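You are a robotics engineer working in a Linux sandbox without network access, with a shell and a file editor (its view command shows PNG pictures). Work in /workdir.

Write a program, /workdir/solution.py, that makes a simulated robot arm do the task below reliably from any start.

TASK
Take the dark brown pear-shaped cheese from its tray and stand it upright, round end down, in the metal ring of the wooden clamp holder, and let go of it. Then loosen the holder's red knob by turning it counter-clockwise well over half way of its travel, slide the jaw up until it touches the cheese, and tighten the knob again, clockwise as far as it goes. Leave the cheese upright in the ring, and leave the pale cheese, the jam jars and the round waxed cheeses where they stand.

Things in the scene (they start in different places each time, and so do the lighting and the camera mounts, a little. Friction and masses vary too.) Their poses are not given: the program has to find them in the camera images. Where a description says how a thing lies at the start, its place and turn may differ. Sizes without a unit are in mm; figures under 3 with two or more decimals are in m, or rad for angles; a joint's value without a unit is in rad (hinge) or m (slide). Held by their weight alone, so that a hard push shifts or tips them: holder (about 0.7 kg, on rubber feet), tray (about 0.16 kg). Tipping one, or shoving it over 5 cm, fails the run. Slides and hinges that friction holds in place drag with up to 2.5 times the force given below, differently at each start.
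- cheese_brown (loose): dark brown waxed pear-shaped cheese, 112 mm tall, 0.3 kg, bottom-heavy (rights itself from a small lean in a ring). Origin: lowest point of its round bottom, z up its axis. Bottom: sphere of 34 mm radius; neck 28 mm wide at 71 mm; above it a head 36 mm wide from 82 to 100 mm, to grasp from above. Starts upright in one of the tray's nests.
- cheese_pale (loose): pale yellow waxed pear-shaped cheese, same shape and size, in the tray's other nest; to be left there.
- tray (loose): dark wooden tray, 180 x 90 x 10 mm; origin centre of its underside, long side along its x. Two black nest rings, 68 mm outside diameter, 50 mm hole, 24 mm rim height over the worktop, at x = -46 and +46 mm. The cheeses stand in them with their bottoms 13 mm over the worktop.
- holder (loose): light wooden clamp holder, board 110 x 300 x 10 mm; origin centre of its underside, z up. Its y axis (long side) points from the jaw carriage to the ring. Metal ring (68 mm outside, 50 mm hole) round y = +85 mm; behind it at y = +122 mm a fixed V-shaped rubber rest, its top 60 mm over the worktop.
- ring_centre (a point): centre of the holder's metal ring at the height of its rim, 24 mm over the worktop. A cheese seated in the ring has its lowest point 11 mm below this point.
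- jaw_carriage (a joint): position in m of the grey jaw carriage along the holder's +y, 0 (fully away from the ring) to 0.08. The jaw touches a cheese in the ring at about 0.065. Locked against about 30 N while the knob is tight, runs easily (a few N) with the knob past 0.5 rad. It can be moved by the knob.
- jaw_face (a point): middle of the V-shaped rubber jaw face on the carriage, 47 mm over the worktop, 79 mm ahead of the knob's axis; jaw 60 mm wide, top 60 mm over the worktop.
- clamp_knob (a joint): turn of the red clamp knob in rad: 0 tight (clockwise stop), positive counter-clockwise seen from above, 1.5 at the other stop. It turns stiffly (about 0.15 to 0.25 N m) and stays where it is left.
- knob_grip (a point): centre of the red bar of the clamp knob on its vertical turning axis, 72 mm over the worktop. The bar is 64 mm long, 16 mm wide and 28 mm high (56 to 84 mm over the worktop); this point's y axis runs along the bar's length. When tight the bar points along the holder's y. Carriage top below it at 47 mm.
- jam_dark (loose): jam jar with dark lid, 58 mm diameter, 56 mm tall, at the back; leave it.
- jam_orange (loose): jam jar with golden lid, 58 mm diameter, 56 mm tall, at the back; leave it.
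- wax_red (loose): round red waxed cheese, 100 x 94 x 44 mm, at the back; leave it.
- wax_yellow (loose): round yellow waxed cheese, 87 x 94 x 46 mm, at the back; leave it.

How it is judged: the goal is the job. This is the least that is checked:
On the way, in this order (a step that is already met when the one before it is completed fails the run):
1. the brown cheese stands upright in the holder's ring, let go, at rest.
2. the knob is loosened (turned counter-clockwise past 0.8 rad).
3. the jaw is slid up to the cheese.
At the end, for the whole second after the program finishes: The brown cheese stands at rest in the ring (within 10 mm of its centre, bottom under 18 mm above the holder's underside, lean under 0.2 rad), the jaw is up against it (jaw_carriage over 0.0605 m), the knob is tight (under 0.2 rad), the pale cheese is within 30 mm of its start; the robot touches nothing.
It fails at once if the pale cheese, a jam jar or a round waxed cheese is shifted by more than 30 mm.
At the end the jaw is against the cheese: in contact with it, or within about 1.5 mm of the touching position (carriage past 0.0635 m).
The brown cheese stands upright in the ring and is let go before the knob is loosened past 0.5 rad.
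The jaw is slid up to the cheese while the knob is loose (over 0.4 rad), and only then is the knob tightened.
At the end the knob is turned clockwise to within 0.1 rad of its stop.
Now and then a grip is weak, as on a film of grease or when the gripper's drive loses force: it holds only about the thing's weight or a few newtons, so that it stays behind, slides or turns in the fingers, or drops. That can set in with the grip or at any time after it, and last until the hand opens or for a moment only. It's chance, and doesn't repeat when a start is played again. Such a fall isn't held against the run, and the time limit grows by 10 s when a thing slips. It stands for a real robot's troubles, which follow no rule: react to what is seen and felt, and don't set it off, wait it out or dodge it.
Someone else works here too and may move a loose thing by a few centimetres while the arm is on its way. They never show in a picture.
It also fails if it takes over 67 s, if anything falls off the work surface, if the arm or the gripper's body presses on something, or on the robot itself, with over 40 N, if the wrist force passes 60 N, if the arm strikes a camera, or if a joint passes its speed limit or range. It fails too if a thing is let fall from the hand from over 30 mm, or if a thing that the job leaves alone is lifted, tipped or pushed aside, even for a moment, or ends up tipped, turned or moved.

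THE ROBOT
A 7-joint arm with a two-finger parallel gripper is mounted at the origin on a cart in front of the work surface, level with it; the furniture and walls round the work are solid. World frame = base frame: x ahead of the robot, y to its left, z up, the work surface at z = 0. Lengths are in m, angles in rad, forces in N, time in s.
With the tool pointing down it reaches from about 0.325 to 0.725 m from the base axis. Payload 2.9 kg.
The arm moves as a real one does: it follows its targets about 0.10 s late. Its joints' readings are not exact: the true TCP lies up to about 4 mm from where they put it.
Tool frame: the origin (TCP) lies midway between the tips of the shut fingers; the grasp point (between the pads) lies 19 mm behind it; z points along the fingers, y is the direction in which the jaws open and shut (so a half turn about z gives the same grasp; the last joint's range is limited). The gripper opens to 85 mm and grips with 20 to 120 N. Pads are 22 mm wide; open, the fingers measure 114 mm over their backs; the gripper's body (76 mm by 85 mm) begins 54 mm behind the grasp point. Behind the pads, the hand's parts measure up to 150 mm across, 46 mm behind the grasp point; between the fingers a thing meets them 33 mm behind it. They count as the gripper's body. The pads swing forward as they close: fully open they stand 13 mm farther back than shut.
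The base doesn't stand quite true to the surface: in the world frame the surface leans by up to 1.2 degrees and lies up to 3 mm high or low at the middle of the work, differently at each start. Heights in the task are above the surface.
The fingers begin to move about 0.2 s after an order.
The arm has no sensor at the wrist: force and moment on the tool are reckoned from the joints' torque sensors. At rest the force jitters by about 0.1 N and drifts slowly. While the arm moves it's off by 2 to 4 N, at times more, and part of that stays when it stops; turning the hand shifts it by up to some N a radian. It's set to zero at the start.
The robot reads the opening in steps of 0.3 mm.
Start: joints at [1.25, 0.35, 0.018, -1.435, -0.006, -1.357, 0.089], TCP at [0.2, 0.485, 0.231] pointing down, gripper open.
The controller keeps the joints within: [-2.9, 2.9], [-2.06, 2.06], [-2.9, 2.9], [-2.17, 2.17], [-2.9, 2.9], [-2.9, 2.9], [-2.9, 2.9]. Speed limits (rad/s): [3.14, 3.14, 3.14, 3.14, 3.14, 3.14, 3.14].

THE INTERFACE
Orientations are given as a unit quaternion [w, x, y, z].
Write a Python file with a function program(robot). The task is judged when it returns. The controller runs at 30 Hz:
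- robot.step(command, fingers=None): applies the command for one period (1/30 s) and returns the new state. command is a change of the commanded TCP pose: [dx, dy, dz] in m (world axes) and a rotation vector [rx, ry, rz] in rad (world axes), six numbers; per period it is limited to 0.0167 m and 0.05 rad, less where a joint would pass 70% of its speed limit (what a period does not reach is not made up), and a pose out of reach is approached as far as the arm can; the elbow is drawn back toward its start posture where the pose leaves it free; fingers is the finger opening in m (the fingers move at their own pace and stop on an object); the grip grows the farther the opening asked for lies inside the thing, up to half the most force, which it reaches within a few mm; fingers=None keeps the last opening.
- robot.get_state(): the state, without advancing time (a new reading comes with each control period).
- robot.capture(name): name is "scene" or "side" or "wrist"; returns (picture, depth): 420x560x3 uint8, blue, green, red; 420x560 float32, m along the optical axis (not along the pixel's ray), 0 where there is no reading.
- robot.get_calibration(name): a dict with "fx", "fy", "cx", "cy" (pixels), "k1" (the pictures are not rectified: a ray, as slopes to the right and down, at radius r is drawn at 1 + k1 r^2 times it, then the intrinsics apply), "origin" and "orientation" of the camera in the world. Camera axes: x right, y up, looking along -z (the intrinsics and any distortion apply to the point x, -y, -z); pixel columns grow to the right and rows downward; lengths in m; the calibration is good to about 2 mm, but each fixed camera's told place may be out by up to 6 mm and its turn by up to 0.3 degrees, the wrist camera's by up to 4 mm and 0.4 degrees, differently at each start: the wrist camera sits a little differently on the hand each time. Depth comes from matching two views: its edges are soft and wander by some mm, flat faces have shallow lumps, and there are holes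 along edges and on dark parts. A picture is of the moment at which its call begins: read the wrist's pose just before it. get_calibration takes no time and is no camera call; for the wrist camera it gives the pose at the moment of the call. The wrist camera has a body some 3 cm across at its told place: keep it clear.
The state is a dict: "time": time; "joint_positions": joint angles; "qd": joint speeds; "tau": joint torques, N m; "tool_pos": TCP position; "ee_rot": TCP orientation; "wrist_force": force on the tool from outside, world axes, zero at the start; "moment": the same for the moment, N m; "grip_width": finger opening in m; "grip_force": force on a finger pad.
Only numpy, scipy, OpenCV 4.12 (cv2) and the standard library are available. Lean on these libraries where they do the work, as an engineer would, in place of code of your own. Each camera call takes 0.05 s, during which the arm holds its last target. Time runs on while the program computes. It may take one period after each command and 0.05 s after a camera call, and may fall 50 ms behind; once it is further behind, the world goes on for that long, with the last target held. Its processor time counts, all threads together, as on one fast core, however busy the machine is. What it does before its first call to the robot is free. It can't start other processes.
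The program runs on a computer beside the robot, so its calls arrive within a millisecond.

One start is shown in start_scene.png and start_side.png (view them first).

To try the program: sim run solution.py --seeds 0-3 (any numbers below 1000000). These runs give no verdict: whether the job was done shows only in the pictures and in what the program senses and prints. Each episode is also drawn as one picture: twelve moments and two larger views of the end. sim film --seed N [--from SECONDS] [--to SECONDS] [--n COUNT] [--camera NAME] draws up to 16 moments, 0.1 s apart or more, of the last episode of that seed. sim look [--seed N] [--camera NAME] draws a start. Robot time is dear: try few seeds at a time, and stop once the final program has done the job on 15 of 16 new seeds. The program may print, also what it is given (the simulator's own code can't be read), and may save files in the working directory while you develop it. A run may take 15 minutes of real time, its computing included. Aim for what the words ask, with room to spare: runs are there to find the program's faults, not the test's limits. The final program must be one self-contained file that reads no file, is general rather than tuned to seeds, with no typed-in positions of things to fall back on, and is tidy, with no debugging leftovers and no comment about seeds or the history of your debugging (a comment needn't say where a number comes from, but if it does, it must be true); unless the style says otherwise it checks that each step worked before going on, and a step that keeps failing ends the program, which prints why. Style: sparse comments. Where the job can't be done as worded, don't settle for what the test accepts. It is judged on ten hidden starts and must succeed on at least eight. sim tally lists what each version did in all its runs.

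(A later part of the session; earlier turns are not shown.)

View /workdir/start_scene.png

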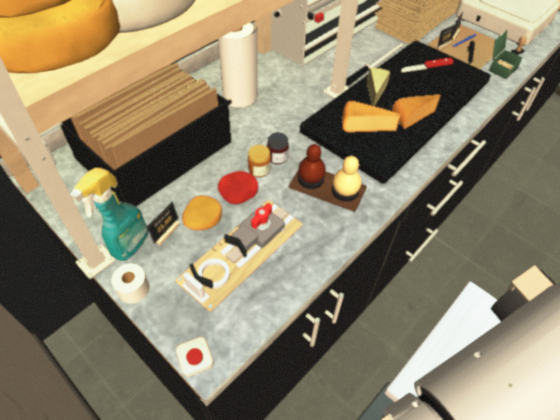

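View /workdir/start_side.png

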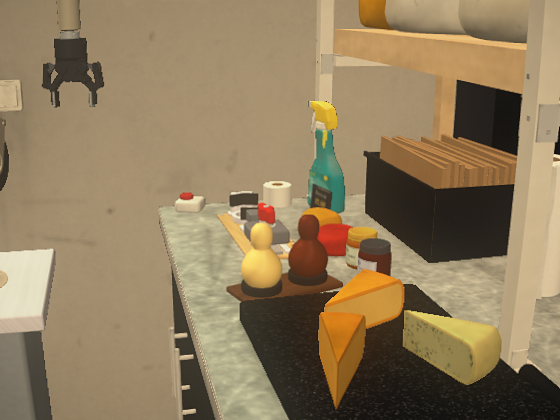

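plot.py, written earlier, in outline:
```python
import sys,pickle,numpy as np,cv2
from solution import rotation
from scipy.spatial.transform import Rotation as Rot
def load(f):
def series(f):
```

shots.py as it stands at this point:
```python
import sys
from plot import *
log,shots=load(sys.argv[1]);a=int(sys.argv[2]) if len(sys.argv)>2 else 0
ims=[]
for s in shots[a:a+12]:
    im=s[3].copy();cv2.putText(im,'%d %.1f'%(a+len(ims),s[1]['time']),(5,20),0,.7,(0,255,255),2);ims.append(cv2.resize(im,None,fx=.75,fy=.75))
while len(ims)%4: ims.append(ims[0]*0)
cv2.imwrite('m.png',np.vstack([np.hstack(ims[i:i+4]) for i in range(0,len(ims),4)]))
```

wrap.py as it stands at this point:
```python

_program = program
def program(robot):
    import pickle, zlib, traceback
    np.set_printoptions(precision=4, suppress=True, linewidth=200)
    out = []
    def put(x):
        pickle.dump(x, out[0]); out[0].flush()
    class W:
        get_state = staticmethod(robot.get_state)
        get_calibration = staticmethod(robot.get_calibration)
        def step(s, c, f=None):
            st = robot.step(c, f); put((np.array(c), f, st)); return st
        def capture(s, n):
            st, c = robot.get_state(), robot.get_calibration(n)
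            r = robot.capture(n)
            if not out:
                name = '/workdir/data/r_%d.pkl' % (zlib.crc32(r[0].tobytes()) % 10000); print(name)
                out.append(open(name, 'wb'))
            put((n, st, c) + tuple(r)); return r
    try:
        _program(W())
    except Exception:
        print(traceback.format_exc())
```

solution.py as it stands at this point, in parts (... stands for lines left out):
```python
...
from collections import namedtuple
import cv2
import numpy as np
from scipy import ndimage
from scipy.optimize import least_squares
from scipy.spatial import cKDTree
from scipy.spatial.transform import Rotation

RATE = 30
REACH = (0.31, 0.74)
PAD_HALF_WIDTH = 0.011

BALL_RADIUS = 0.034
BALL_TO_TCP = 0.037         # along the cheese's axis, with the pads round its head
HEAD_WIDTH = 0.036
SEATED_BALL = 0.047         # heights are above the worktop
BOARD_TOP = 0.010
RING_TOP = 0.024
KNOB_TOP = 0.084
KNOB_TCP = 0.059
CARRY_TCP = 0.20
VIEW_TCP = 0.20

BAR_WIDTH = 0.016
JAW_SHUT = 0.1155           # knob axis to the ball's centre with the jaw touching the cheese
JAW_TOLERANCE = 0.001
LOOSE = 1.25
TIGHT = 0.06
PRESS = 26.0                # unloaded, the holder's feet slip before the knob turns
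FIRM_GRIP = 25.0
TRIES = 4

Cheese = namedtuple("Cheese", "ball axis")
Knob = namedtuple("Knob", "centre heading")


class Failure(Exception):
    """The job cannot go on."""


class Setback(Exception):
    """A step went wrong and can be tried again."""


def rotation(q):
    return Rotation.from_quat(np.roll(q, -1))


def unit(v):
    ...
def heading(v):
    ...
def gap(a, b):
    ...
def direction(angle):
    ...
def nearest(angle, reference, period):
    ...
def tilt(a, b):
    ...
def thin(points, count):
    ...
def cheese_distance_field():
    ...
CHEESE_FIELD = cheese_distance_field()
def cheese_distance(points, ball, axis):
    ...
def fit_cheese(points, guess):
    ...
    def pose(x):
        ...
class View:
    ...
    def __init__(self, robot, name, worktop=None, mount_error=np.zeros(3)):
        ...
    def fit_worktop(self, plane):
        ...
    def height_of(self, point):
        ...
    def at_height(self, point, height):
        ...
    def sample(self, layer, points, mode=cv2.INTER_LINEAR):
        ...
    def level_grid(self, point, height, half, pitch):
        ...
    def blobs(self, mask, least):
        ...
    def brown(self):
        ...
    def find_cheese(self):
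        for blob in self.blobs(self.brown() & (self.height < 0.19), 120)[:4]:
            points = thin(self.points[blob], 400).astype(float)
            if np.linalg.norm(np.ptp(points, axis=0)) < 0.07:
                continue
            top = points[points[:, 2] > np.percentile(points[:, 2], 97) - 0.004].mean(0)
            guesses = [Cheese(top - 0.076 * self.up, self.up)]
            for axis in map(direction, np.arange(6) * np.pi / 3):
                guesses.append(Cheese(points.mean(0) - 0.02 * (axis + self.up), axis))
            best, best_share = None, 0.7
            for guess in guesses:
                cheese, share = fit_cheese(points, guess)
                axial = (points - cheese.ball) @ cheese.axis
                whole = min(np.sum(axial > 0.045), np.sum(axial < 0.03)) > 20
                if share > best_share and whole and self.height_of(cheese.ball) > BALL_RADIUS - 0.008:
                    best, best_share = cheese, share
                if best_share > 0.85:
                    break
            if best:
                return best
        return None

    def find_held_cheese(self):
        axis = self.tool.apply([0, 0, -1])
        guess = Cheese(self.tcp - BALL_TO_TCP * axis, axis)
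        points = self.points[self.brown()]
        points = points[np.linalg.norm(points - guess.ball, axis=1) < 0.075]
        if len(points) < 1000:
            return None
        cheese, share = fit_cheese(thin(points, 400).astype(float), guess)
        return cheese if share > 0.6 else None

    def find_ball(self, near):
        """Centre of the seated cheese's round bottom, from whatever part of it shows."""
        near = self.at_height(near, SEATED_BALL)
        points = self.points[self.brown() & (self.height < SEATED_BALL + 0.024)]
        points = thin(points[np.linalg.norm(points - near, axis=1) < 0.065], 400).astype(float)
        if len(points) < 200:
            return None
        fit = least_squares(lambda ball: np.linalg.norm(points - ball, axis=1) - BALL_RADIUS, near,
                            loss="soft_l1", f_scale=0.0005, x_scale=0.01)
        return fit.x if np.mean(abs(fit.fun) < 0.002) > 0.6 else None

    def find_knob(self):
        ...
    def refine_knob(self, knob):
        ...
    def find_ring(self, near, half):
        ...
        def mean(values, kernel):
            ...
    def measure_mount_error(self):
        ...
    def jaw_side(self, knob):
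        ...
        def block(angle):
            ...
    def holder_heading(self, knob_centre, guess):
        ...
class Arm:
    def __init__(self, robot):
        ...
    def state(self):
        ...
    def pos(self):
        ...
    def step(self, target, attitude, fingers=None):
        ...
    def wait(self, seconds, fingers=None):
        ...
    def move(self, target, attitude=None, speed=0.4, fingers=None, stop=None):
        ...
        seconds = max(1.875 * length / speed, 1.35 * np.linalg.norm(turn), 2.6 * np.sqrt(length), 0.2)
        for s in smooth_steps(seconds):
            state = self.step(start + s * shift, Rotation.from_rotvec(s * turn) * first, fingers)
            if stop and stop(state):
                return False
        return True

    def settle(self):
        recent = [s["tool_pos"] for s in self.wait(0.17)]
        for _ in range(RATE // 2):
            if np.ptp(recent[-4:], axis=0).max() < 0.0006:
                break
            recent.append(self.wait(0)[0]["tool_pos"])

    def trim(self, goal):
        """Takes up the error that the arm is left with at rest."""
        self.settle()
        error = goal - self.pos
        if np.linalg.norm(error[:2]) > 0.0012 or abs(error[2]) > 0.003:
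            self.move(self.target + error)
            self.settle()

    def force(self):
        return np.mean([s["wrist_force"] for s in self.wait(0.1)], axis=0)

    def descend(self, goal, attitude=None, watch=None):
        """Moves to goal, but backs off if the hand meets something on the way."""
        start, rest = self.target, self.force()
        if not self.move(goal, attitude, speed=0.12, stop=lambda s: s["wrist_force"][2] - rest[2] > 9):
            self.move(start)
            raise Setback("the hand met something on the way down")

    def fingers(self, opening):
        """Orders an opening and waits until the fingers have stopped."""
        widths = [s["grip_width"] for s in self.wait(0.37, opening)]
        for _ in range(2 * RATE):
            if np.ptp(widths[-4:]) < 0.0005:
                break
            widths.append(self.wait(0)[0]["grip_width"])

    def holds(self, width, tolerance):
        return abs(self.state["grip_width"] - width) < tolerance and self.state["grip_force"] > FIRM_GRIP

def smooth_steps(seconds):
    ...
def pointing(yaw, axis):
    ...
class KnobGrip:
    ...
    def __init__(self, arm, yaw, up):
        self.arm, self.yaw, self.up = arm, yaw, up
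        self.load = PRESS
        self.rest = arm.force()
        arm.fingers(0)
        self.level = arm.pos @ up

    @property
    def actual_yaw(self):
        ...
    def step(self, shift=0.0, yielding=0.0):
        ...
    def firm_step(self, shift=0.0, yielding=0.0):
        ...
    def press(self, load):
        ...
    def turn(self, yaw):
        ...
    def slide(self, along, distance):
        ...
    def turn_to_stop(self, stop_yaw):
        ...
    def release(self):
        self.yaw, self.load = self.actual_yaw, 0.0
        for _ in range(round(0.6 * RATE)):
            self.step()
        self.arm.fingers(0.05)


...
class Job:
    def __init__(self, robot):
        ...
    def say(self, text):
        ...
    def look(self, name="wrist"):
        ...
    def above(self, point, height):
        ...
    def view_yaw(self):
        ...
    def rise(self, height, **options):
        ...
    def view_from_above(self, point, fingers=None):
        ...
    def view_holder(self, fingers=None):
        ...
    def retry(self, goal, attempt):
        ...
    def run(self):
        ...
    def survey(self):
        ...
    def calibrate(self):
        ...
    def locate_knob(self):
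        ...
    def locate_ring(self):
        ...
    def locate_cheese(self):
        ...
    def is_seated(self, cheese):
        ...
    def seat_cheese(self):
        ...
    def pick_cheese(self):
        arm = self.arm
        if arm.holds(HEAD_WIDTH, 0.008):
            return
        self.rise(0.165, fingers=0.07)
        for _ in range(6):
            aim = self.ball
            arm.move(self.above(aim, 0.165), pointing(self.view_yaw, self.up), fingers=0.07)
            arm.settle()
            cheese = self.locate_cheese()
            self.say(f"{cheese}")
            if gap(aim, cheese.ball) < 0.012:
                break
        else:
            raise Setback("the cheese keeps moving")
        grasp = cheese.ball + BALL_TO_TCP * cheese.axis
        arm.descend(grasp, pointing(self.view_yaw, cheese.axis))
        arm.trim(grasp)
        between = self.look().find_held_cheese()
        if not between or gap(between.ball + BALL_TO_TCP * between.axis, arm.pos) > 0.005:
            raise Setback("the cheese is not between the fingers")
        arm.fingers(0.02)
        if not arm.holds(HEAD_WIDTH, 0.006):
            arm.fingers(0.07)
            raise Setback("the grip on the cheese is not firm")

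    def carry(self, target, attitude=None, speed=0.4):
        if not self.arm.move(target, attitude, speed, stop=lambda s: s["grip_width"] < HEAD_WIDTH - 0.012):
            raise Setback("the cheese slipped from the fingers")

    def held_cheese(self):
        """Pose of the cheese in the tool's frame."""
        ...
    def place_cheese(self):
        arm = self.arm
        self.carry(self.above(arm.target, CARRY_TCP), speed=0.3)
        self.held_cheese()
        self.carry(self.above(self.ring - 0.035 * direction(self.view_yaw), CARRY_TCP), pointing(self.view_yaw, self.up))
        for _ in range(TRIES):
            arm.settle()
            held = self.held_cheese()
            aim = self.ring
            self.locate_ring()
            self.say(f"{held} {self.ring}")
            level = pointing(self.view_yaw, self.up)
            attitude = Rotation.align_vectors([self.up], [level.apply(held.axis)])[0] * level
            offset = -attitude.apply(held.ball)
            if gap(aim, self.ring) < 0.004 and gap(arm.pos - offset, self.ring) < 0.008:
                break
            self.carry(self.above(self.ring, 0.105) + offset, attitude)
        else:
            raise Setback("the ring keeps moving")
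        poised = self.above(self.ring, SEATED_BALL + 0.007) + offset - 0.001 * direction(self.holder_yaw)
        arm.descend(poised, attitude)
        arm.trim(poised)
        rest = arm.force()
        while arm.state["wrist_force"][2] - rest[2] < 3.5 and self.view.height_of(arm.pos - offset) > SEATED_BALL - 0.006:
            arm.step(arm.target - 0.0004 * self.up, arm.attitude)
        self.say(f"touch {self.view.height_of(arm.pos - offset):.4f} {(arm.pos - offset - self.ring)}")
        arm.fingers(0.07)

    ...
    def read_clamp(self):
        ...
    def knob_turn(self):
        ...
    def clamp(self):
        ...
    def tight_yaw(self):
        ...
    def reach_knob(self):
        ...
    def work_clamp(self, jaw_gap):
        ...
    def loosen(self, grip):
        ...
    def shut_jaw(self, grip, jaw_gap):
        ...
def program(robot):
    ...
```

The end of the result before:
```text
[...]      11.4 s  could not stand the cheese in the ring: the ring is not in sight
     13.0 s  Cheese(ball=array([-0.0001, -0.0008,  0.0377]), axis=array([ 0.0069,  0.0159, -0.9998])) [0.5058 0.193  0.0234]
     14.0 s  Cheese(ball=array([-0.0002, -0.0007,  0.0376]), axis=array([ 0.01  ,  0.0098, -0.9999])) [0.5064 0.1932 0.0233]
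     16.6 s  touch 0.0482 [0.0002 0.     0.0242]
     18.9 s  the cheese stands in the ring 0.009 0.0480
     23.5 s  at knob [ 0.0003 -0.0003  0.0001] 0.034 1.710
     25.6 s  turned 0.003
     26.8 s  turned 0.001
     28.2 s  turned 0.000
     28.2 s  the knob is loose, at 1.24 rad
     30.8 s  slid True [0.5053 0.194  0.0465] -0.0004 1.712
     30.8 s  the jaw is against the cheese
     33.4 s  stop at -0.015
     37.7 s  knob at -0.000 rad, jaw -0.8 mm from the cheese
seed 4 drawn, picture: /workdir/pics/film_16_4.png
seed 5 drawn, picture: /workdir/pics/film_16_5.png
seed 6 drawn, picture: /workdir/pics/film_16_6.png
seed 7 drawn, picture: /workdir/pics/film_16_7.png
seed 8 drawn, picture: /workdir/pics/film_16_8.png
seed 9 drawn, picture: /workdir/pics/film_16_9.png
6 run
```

```bash
cd /workdir; python3 - <<'E'
from plot import *
np.set_printoptions(precision=3)
o,_=series('data/r_5485.pkl')
print(o[(o[:,0]>20.9)&(o[:,0]<22.4)][::2][:,[0,7,8,9,12,13,14,17]])
for f in sorted(__import__('glob').glob('data/r_*')):
    log,_=load(f);q=np.array([abs(s['qd']) for c,g,s in log]);i=np.unravel_index(q.argmax(),q.shape);o,_=series(f)
    k=(o[:,14]>30)&(o[:,13]<22)
    print(f,i[1],log[i[0]][2]['time'],q.max(), np.percentile(o[k,13],[0,50,100]) if k.any() else '', np.ptp(o[k,17]) if k.any() else '')
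E
python3 plot.py data/r_4902.pkl 20 33
```

View /workdir/m.png

```text
[[20.958  4.652  4.073  1.345 -0.346 49.92   0.     0.06 ]
 [21.025  4.278  4.356  0.913 -0.335 49.92   0.     0.06 ]
 [21.092  3.914  4.361  1.311 -0.32  49.92   0.     0.06 ]
 [21.158  3.745  4.367  1.411 -0.311 49.92   0.     0.06 ]
 [21.225  3.882  4.197  1.394 -0.314 49.92   0.     0.06 ]
 [21.292  3.726  4.183  1.378 -0.318 41.6    0.     0.06 ]
 [21.358  3.73   4.288  1.275 -0.32  31.68   0.     0.06 ]
 [21.425  3.836  4.846  5.194 -0.327 22.08  39.804  0.06 ]
 [21.492  4.149  4.556  4.077 -0.351 20.16  58.628  0.06 ]
 [21.558  3.695  4.823  4.685 -0.343 20.16  58.846  0.06 ]
 [21.625  3.906  5.188  6.149 -0.355 20.16  59.356  0.06 ]
 [21.692  3.893  5.226  7.07  -0.36  20.16  59.872  0.06 ]
 [21.758  3.981  5.047  5.731 -0.335 20.16  59.455  0.06 ]
 [21.825  4.294  5.018  4.752 -0.345 20.16  58.964  0.06 ]
 [21.892  4.154  5.003  4.041 -0.348 20.16  58.651  0.06 ]
 [21.958  4.215  4.957  3.287 -0.349 20.16  58.674  0.06 ]
 [22.025  4.331  5.12   2.615 -0.368 20.16  58.699  0.06 ]
 [22.092  4.44   4.897  1.816 -0.358 19.84  58.72   0.06 ]
 [22.158  4.409  4.814  1.216 -0.359 19.84  58.74   0.06 ]
 [22.225  4.6    5.071  0.772 -0.37  19.84  58.757  0.06 ]
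 [22.292  4.692  5.271  0.184 -0.372 19.84  58.771  0.06 ]
 [22.358  4.648  5.472 -0.288 -0.371 19.84  58.786  0.06 ]]
data/r_2899.pkl 6 35.0667 1.2449629766598918 [14.72 14.72 14.72] 0.0016080447888017768
data/r_3748.pkl 6 33.4917 1.2535361727550143 [15.04 15.04 16.96] 0.0018598489930904821
data/r_3870.pkl 0 3.175 0.7870557857209776  
data/r_4317.pkl 6 35.0167 1.2303560516188543 [14.72 14.72 14.72] 0.0010092194920456876
data/r_4902.pkl 6 33.8833 1.264591858300072 [15.04 15.04 15.04] 0.000886974970411139
data/r_5485.pkl 6 33.9083 1.172300909662037 [19.84 20.48 20.8 ] 0.0005963772262844932
data/r_6565.pkl 6 35.0083 1.214696192385507 [14.4  14.72 14.72] 0.0013818689832283404
data/r_6938.pkl 6 35.15 1.1616784189635752 [14.72 14.72 14.72] 0.0012295102549800957
data/r_7227.pkl 6 36.4833 1.2437117693629294 [14.72 14.72 14.72] 0.0011422109414909662
data/r_7723.pkl 6 32.5 1.2366433444660807 [15.04 15.04 15.04] 0.0015875612426801342
```

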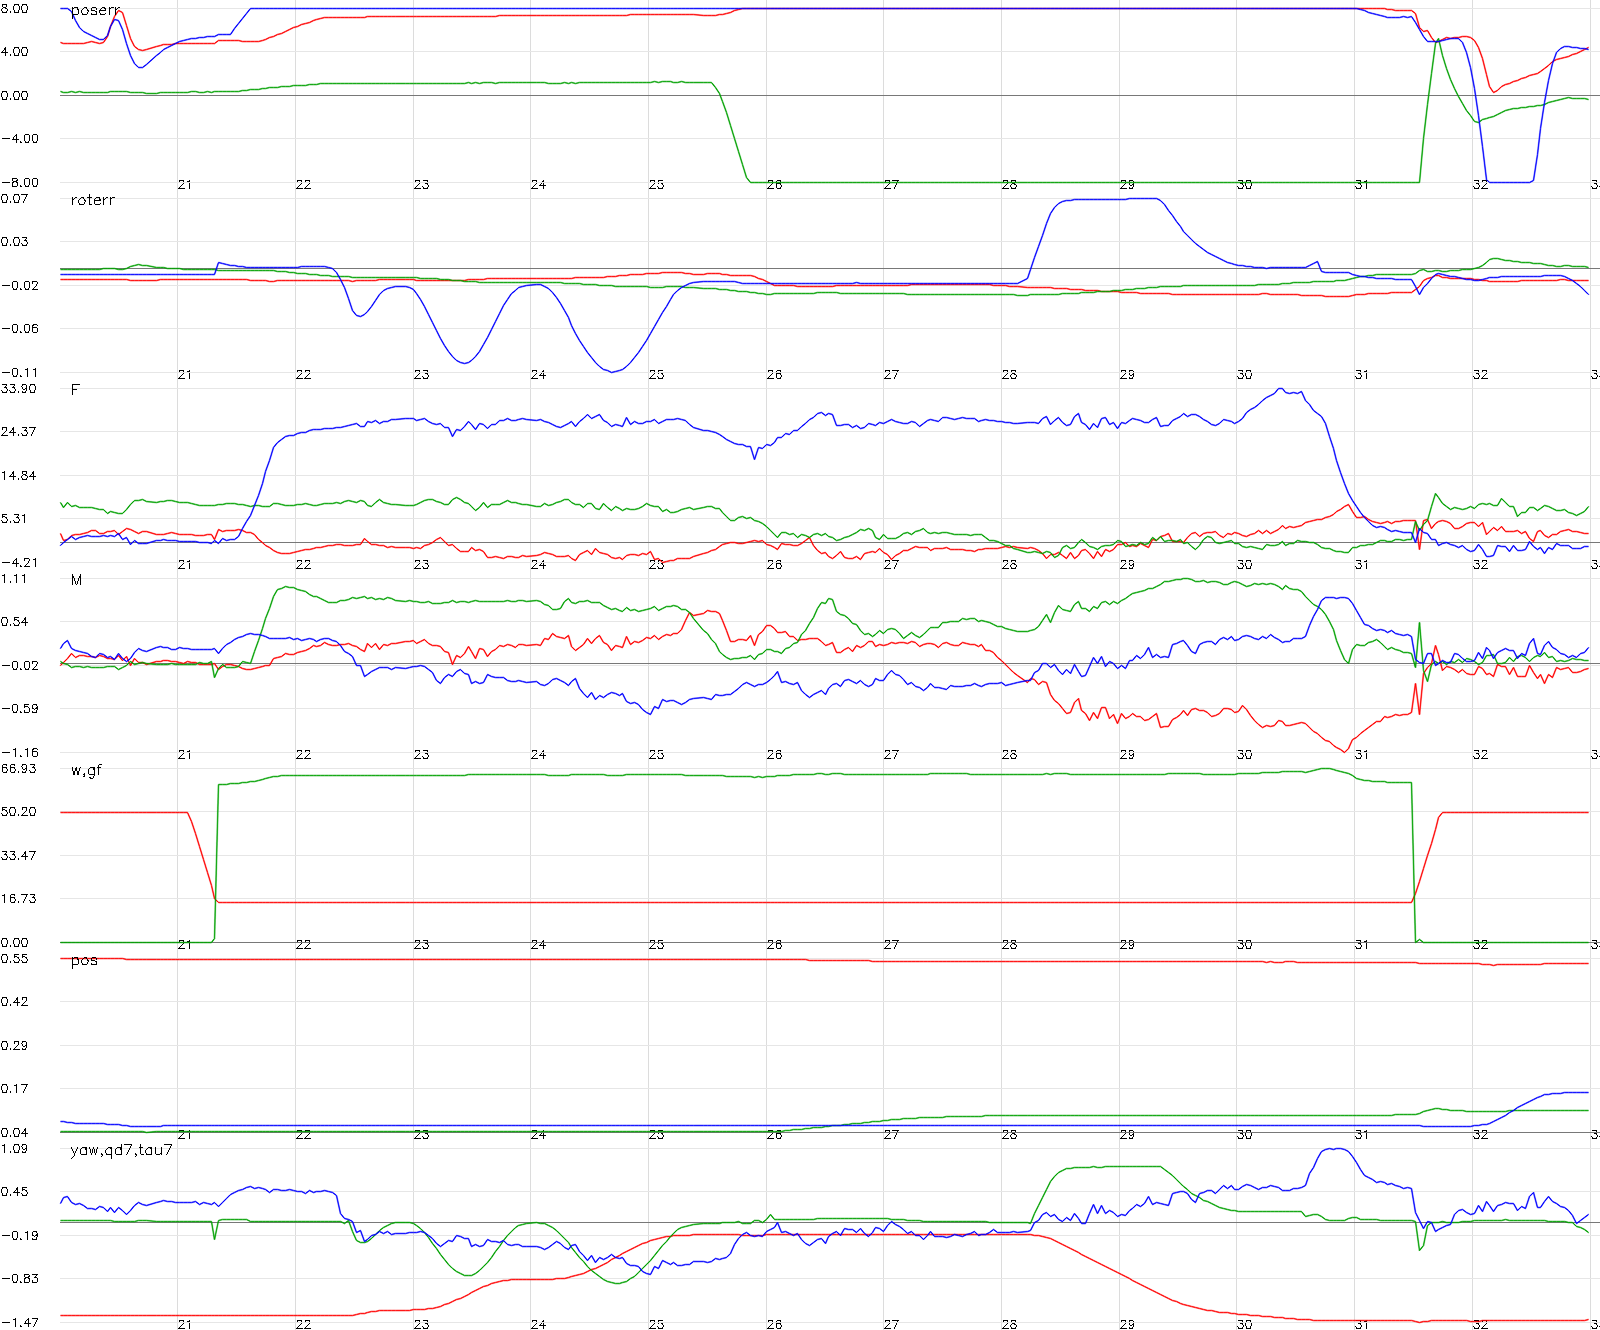

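```bash
cd /workdir; python3 - <<'E'
s=open('solution.py').read()
def rep(a,b):
    global s
    assert s.count(a)==1,a
    s=s.replace(a,b)
rep("KNOB_TCP = 0.059","KNOB_TCP = 0.066            # keeps the fingertips above the knob's round stem")
rep('''    def settle(self):
''','''    def settle(self):
        """Waits for rest, and takes the pose reached as the commanded one, so that later moves make up the error."""
''')
rep('''            recent.append(self.wait(0)[0]["tool_pos"])
''','''            recent.append(self.wait(0)[0]["tool_pos"])
        self.target, self.attitude = self.pos.copy(), rotation(self.state["ee_rot"])
''')
rep('''        """Takes up the error that the arm is left with at rest."""
        self.settle()
        error = goal - self.pos
        if np.linalg.norm(error[:2]) > 0.0012 or abs(error[2]) > 0.003:
            self.move(self.target + error)
''','''        attitude = self.attitude
        self.settle()
        if gap(goal, self.pos) > 0.0012 or abs(goal[2] - self.pos[2]) > 0.003:
            self.move(goal, attitude)
''')
rep("def descend(self, goal, attitude=None, watch=None)","def descend(self, goal, attitude)")
rep('''        self.rest = arm.force()
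        arm.fingers(0)
''','''        self.rest = arm.force()
        arm.wait(0.2, BAR_WIDTH + 0.006)
        for opening in np.linspace(BAR_WIDTH + 0.004, BAR_WIDTH - 0.006, 10):
            arm.step(arm.target, pointing(yaw, up), opening)
        arm.fingers(0)
''')
rep('''        self.yaw, self.load = self.actual_yaw, 0.0
        for _ in range(round(0.6 * RATE)):
            self.step()
        self.arm.fingers(0.05)
''','''        """Takes the strain out of the arm before opening, so that it does not spring against the knob."""
        arm = self.arm
        attitude = pointing(self.actual_yaw, self.up)
        arm.move(np.r_[arm.pos[:2], arm.target[2]], attitude)
        arm.move(arm.pos, attitude)
        for opening in np.linspace(BAR_WIDTH - 0.006, BAR_WIDTH + 0.004, 8):
            arm.wait(0, opening)
        arm.fingers(0.05)
''')
rep('''        while arm.state["wrist_force"][2] - rest[2] < 3.5 and self.view.height_of(arm.pos - offset) > SEATED_BALL - 0.006:
            arm.step(arm.target - 0.0004 * self.up, arm.attitude)
''','''        for _ in range(2 * RATE):
            state = arm.step(arm.target - 0.0004 * self.up, arm.attitude)
            clearance = self.view.height_of(state["tool_pos"] - offset) - SEATED_BALL
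            if state["wrist_force"][2] - rest[2] > (3 if clearance < 0.002 else 7) or clearance < -0.003:
                break
        if clearance > 0.005:
            raise Setback("the cheese does not go down into the ring")
''')
open('solution.py','w').write(s)
w=open('wrap.py').read()
w=w.replace('''            st = robot.step(c, f); put''','''            st = robot.get_state()
            if DROP is not None and not inj and st['grip_force'] > 30 and st['grip_width'] > .03 and DROP(st): inj.append(st['time']); print('INJECT', st['time'], st['tool_pos'])
            if inj and st['time'] < inj[0] + .3: f = .045
            elif len(inj) == 1: inj.append(0); f = .02 if f is None else f
            st = robot.step(c, f); put''').replace("    out = []\n","    out = []; inj = []\n")
open('wrap.py','w').write(w)
E
cat > go.sh <<'E'
(cat solution.py; echo "DROP = ${2:-None}"; cat wrap.py) > dev.py; sim run dev.py --seeds $1
E
bash go.sh 4 "lambda s: s['tool_pos'][2]>.19 and s['tool_pos'][1]>-.09"
```

```text
seed 4: ran (28.28 s, 0.13 s of it while the program computed)
  peaks (forces smoothed over 0.04 s; joint_speed as a share of its limit): {'wrist_N': 19.34, 'joint_speed': 0.73}
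  printed:
    /workdir/data/r_5485.pkl
      4.1 s  Cheese(ball=array([ 0.5665, -0.1037,  0.0475]), axis=array([0.0299, 0.0048, 0.9995]))
    INJECT 7.7333 [ 0.5635 -0.0895  0.2022]
      9.3 s  could not stand the cheese in the ring: the brown cheese is not in sight
     11.0 s  Cheese(ball=array([ 0.6435, -0.0606,  0.0323]), axis=array([ 0.3578, -0.8948, -0.267 ]))
     12.4 s  Cheese(ball=array([ 0.6442, -0.061 ,  0.0327]), axis=array([ 0.3659, -0.8927, -0.263 ]))
     15.2 s  could not stand the cheese in the ring: the hand met something on the way down
     17.9 s  Cheese(ball=array([ 0.633 , -0.0568,  0.0333]), axis=array([ 0.504 , -0.8205, -0.2698]))
     21.1 s  could not stand the cheese in the ring: the hand met something on the way down
     23.6 s  Cheese(ball=array([ 0.6273, -0.0608,  0.0336]), axis=array([ 0.5581, -0.7825, -0.2761]))
     27.0 s  could not stand the cheese in the ring: the hand met something on the way down
    Stopped: could not stand the cheese in the ring in 4 tries
seed 4 drawn, picture: /workdir/pics/film_17_4.png
1 run
```

```bash
cd /workdir; sim film --seed 4 --from 7.6 --to 11 --n 12 --camera side
```

View /workdir/pics/film_17_4.png

```text
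picture: /workdir/pics/part_0_4.png
```

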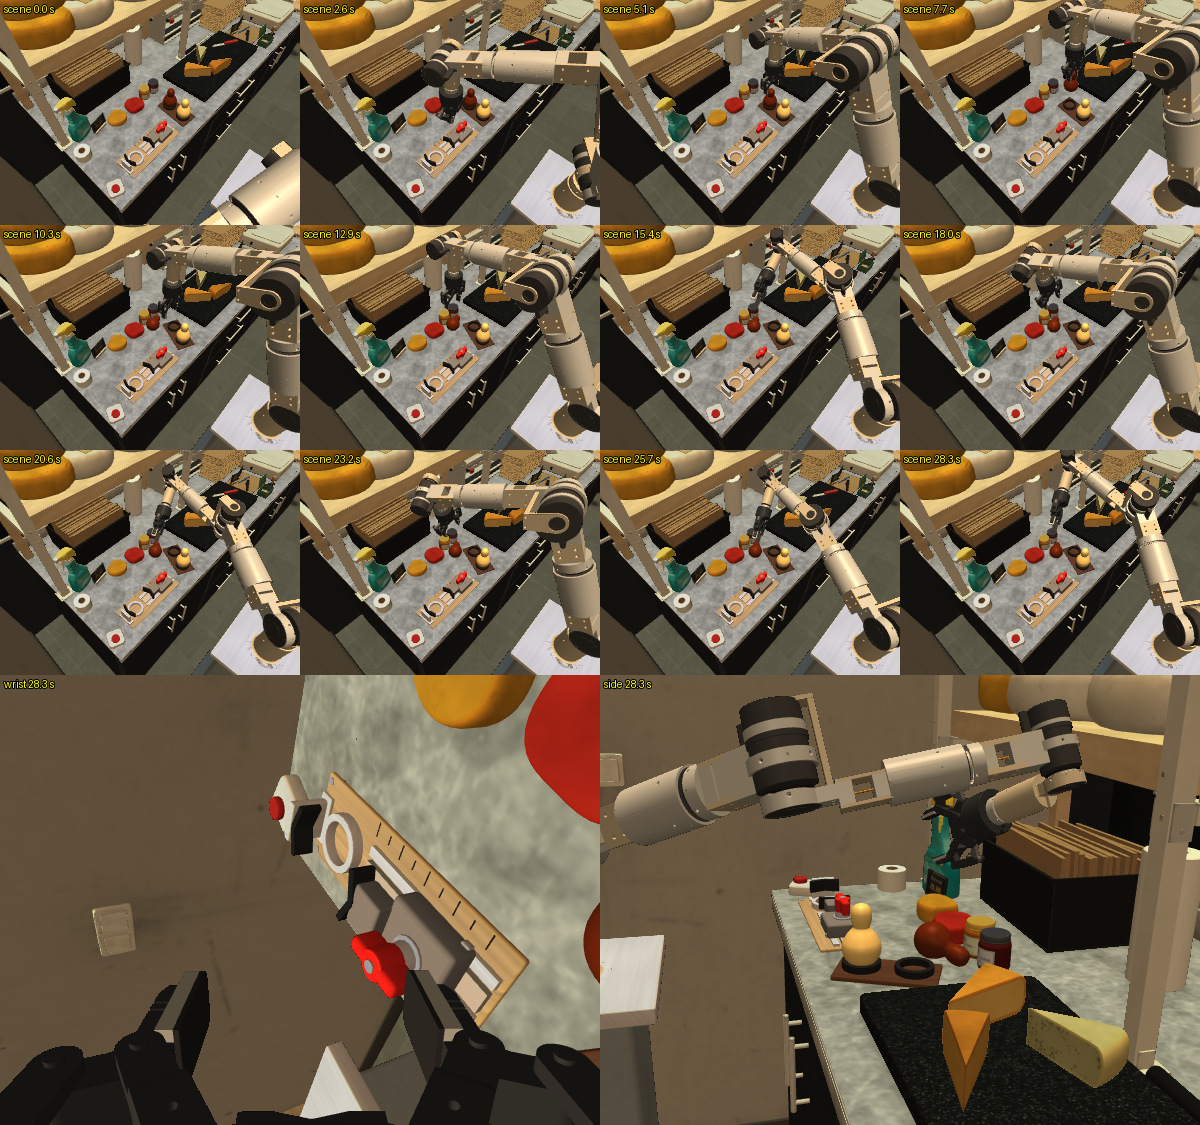

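```bash
cd /workdir; python3 - <<'E'
s=open('solution.py').read()
def rep(a,b):
    global s
    assert s.count(a)==1,a
    s=s.replace(a,b)
rep("HEAD_WIDTH = 0.036\n","BALL_TO_HEAD = 0.057\nHEAD_WIDTH = 0.036\n")
a=s.index("    def find_held_cheese");b=s.index("    def find_ball")
s=s[:a]+'''    def find_held_cheese(self):
        head = self.tcp + self.tool.apply([0, 0, BALL_TO_TCP - BALL_TO_HEAD])
        points = self.points[self.brown()]
        points = points[np.linalg.norm(points - head, axis=1) < 0.11]
        if len(points) < 1000:
            return None
        axes = [self.tool.apply([np.sin(swing), 0, -np.cos(swing)]) for swing in (0, 0.6, -0.6, 1.3, -1.3)]
        cheese = self.best_cheese(thin(points, 400).astype(float), [Cheese(head - BALL_TO_HEAD * a, a) for a in axes])
        return cheese if cheese and np.linalg.norm(cheese.head - head) < 0.03 else None

'''+s[b:]
a=s.index("            best, best_share = None, 0.7");b=s.index("    def find_held_cheese")
s=s[:a]+'''            cheese = self.best_cheese(points, guesses)
            if cheese:
                return cheese
        return None

    def best_cheese(self, points, guesses):
        best, best_share = None, 0.7
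        for guess in guesses:
            cheese, share = fit_cheese(points, guess)
            axial = (points - cheese.ball) @ cheese.axis
            whole = min(np.sum(axial > 0.045), np.sum(axial < 0.03)) > 20
            if share > best_share and whole and self.height_of(cheese.ball) > BALL_RADIUS - 0.008:
                best, best_share = cheese, share
            if best_share > 0.85:
                break
        return best

'''+s[b:]
rep('''Cheese = namedtuple("Cheese", "ball axis")
Knob = namedtuple("Knob", "centre heading")
''','''Knob = namedtuple("Knob", "centre heading")


class Cheese(namedtuple("Cheese", "ball axis")):
    """Centre of the round bottom, and the unit vector from there to the head."""

    @property
    def head(self):
        return self.ball + BALL_TO_HEAD * self.axis
''')
rep('''        grasp = cheese.ball + BALL_TO_TCP * cheese.axis
''','''        if tilt(cheese.axis, self.up) > 0.35:
            return self.right_cheese(cheese)
        grasp = cheese.ball + BALL_TO_TCP * cheese.axis
''')
rep('''    def carry(self''','''    def right_cheese(self, cheese):
        arm = self.arm
        attitude = pointing(nearest(heading(cheese.axis), heading(cheese.ball), np.pi), self.up)
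        arm.move(self.above(cheese.head, 0.14), attitude, fingers=0.052)
        arm.settle()
        cheese = self.locate_cheese()
        grasp = self.above(cheese.head, max(self.view.height_of(cheese.head) - 0.019, 0.005))
        arm.descend(grasp, attitude)
        arm.trim(grasp)
        opening = 0.040
        def light(F):
            nonlocal opening
            opening += np.clip(1e-5 * (arm.state["grip_force"] - F), -3e-4, 3e-4) - 2e-4 * (arm.state["grip_force"] < 0.5)
            return opening
        for _ in range(45):
            arm.wait(0, light(FF))
        for k in range(5):
            for _ in range(15):
                arm.step(arm.target + 0.0012 * self.up - 0.0003 * direction(heading(cheese.axis)), attitude, light(FF))
            c = self.look().find_held_cheese()
            self.say(f"{opening:.4f} {arm.state['grip_width']} {arm.state['grip_force']:.1f} {c and (tilt(c.axis, self.up), c.head - arm.pos, self.view.height_of(c.ball))}")
        for F in (8, 6, 4, 3):
            for _ in range(20):
                arm.wait(0, light(F))
            c = self.look().find_held_cheese()
            self.say(f"{opening:.4f} {arm.state['grip_width']} {arm.state['grip_force']:.1f} {c and (tilt(c.axis, self.up), c.head - arm.pos, self.view.height_of(c.ball))}")
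        raise Failure("x")

    def carry(self''')
rep("TRIES = 4\n","TRIES = 4\nFF = 10\n")
open('solution.py','w').write(s)
E
bash go.sh 4 "lambda s: s['tool_pos'][2]>.19 and s['tool_pos'][1]>-.09"; python3 shots.py data/r_5485.pkl 9
```

View /workdir/m.png

```text
seed 4: ran (31.42 s)
  peaks (forces smoothed over 0.04 s; joint_speed as a share of its limit): {'wrist_N': 16.35, 'joint_speed': 0.39}
  printed:
    /workdir/data/r_5485.pkl
      4.1 s  Cheese(ball=array([ 0.5665, -0.1036,  0.0476]), axis=array([0.0341, 0.0021, 0.9994]))
    INJECT 7.6667 [ 0.5636 -0.0894  0.2022]
      9.2 s  could not stand the cheese in the ring: the cheese slipped from the fingers
     10.8 s  Cheese(ball=array([ 0.6454, -0.0505,  0.0326]), axis=array([ 0.3269, -0.908 , -0.2622]))
     15.7 s  could not stand the cheese in the ring: the hand met something on the way down
     18.0 s  Cheese(ball=array([ 0.6453, -0.0505,  0.0328]), axis=array([ 0.3266, -0.9086, -0.2603]))
     22.8 s  could not stand the cheese in the ring: the hand met something on the way down
     25.2 s  Cheese(ball=array([ 0.6453, -0.0504,  0.0328]), axis=array([ 0.3274, -0.9073, -0.264 ]))
     30.1 s  could not stand the cheese in the ring: the hand met something on the way down
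    Stopped: could not stand the cheese in the ring in 4 tries
seed 4 drawn, picture: /workdir/pics/film_18_4.png
1 run
```

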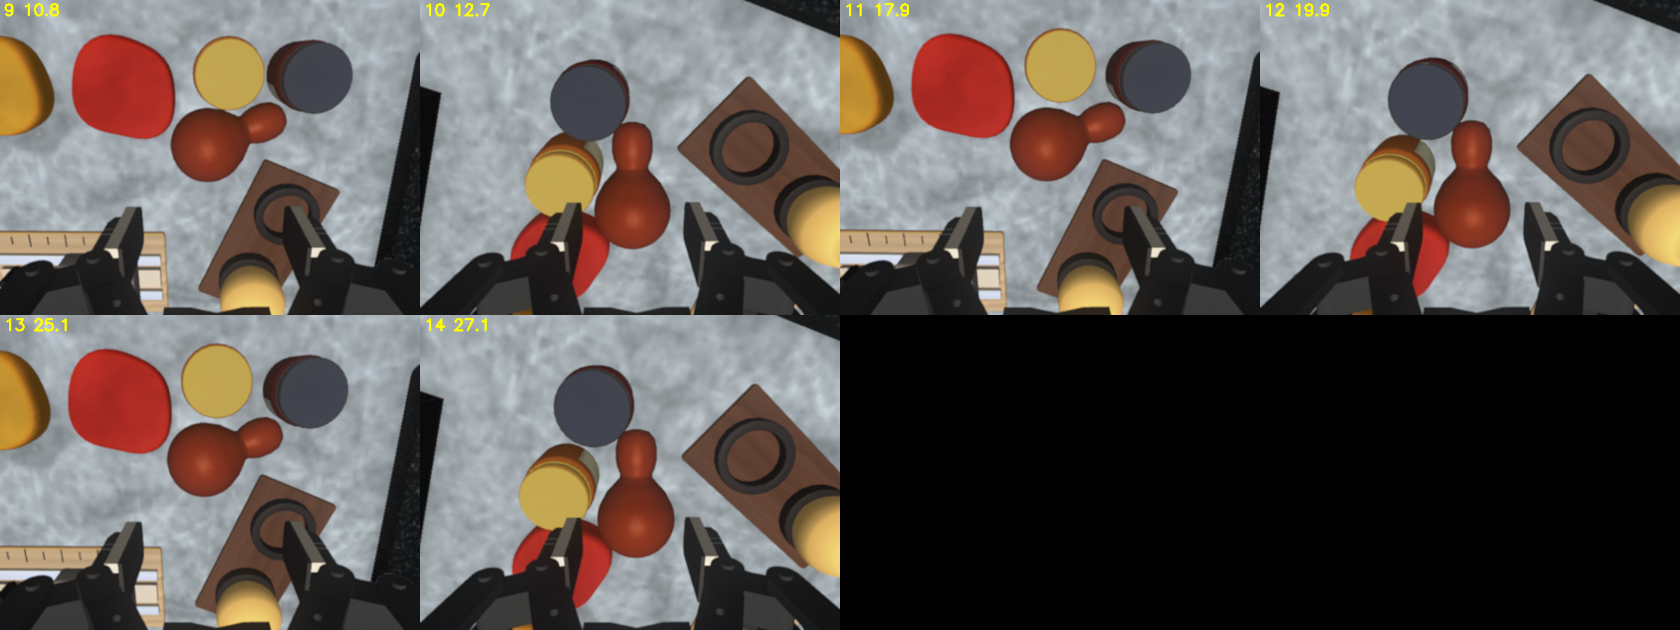

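```bash
cd /workdir; bash go.sh 5 "lambda s: s['tool_pos'][2]>.19 and s['tool_pos'][1]>-.06"; python3 shots.py data/r_3748.pkl 6
```

View /workdir/m.png

```text
seed 5: ran (14.67 s)
  peaks (forces smoothed over 0.04 s; joint_speed as a share of its limit): {'wrist_N': 3.68, 'joint_speed': 0.29}
  printed:
    /workdir/data/r_3748.pkl
      4.6 s  Cheese(ball=array([ 0.4387, -0.1275,  0.0415]), axis=array([ 0.0145, -0.0176,  0.9997]))
    INJECT 8.4333 [ 0.4518 -0.0588  0.1983]
      9.9 s  could not stand the cheese in the ring: the brown cheese is not in sight
     12.3 s  could not stand the cheese in the ring: the brown cheese is not in sight
     12.8 s  could not stand the cheese in the ring: the brown cheese is not in sight
     13.4 s  could not stand the cheese in the ring: the brown cheese is not in sight
    Stopped: could not stand the cheese in the ring in 4 tries
seed 5 drawn, picture: /workdir/pics/film_19_5.png
1 run
```

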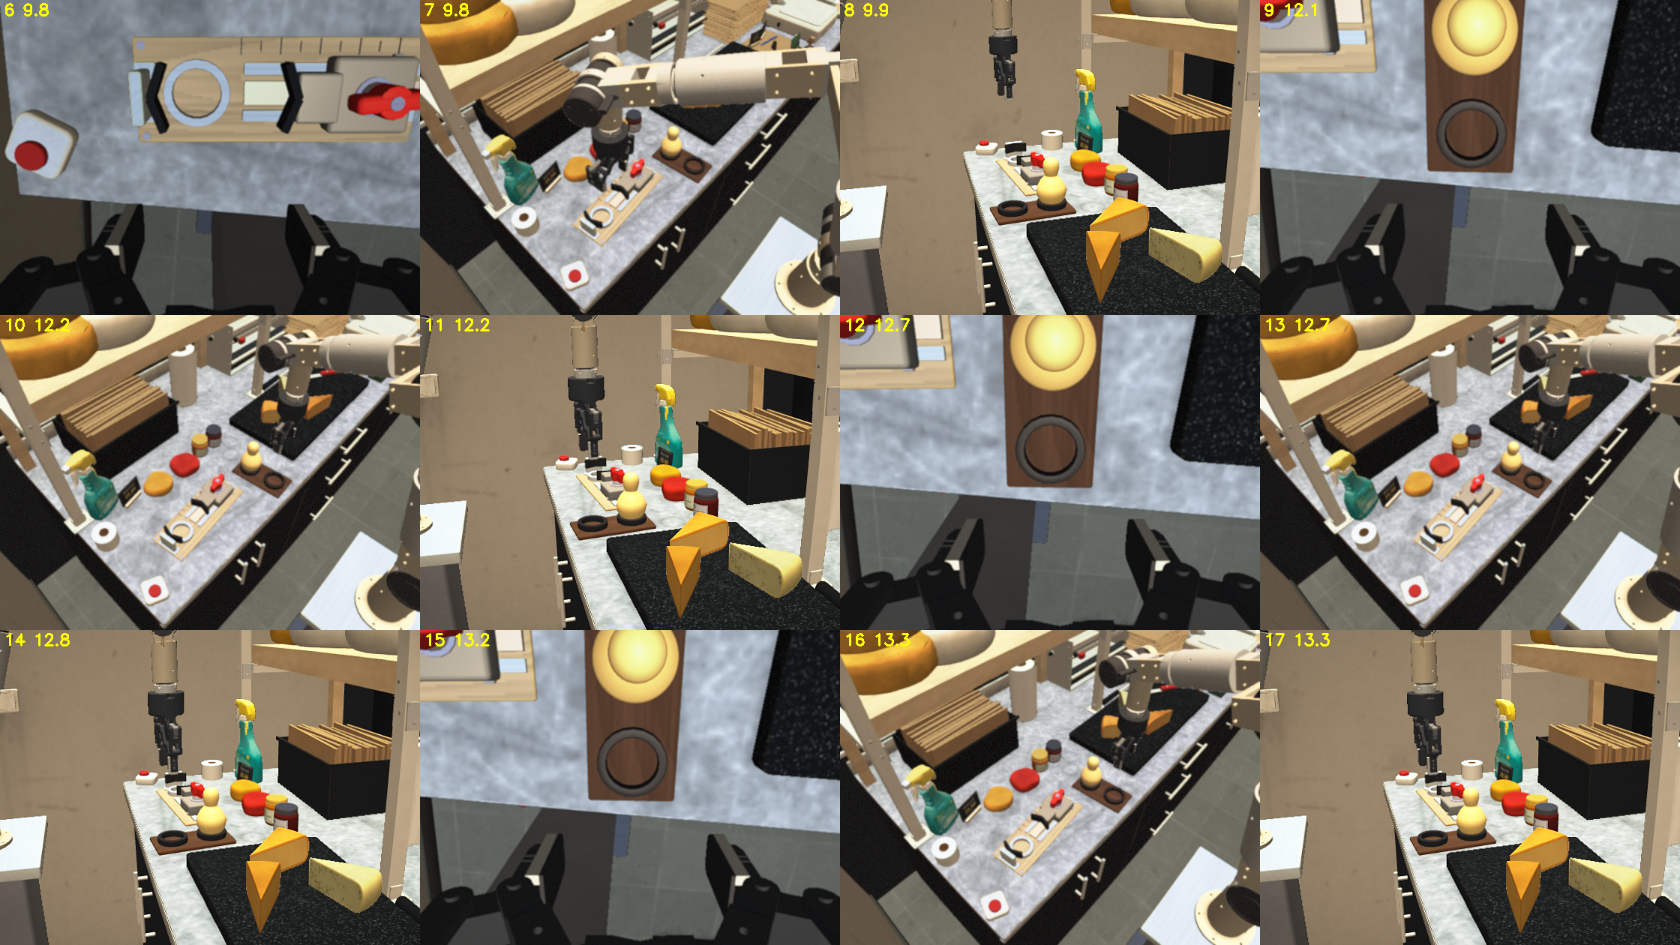

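```bash
cd /workdir; cat > lay.py <<'E'
_place = Job.place_cheese
def _lay(self):
    Job.place_cheese = _place
    a = self.arm
    a.move(self.above(a.target, CARRY_TCP))
    p = np.array(LAY[:2] + (0,))
    a.move(self.above(p, CARRY_TCP), pointing(LAY[2], unit(self.up + 0.5 * direction(LAY[2]))))
    a.move(self.above(p, 0.069)); a.fingers(0.07); a.wait(.5)
    self.say("LAID")
    raise Setback("laid")
Job.place_cheese = _lay
E
cat > golay.sh <<'E'
(cat solution.py; echo "DROP = None; LAY = $2"; cat lay.py wrap.py) > dev.py; sim run dev.py --seeds $1
E
bash golay.sh 1 "(0.585,0.13,-1.5)"; python3 shots.py data/r_3870.pkl 5
```

View /workdir/m.png

```text
seed 1: ran (29.9 s, 0.07 s of it while the program computed)
  peaks (forces smoothed over 0.04 s; joint_speed as a share of its limit): {'wrist_N': 4.38, 'joint_speed': 0.57}
  printed:
    /workdir/data/r_3870.pkl
      4.2 s  Cheese(ball=array([ 0.6031, -0.1075,  0.0473]), axis=array([ 0.0334, -0.0023,  0.9994]))
     12.2 s  LAID
     13.6 s  could not stand the cheese in the ring: laid
     16.2 s  Cheese(ball=array([0.5926, 0.0891, 0.0333]), axis=array([ 0.12  , -0.9585, -0.2585]))
     23.5 s  0.0220 0.023360000000000002 0.0 (np.float64(1.2737976103727764), array([-0.0011, -0.0034,  0.0048]), np.float64(0.03360346856002051))
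     24.1 s  0.0175 0.01888 0.0 None
     24.6 s  0.0130 0.014400000000000001 0.0 None
     25.2 s  0.0085 0.00992 0.0 None
     25.7 s  0.0040 0.00544 0.0 None
     26.4 s  -0.0016 0.0 0.0 None
     27.2 s  -0.0068 0.0 0.0 None
     27.9 s  -0.0116 0.0 0.0 None
     28.6 s  -0.0162 0.0 0.0 None
    Stopped: x
seed 1 drawn, picture: /workdir/pics/film_20_1.png
1 run
```

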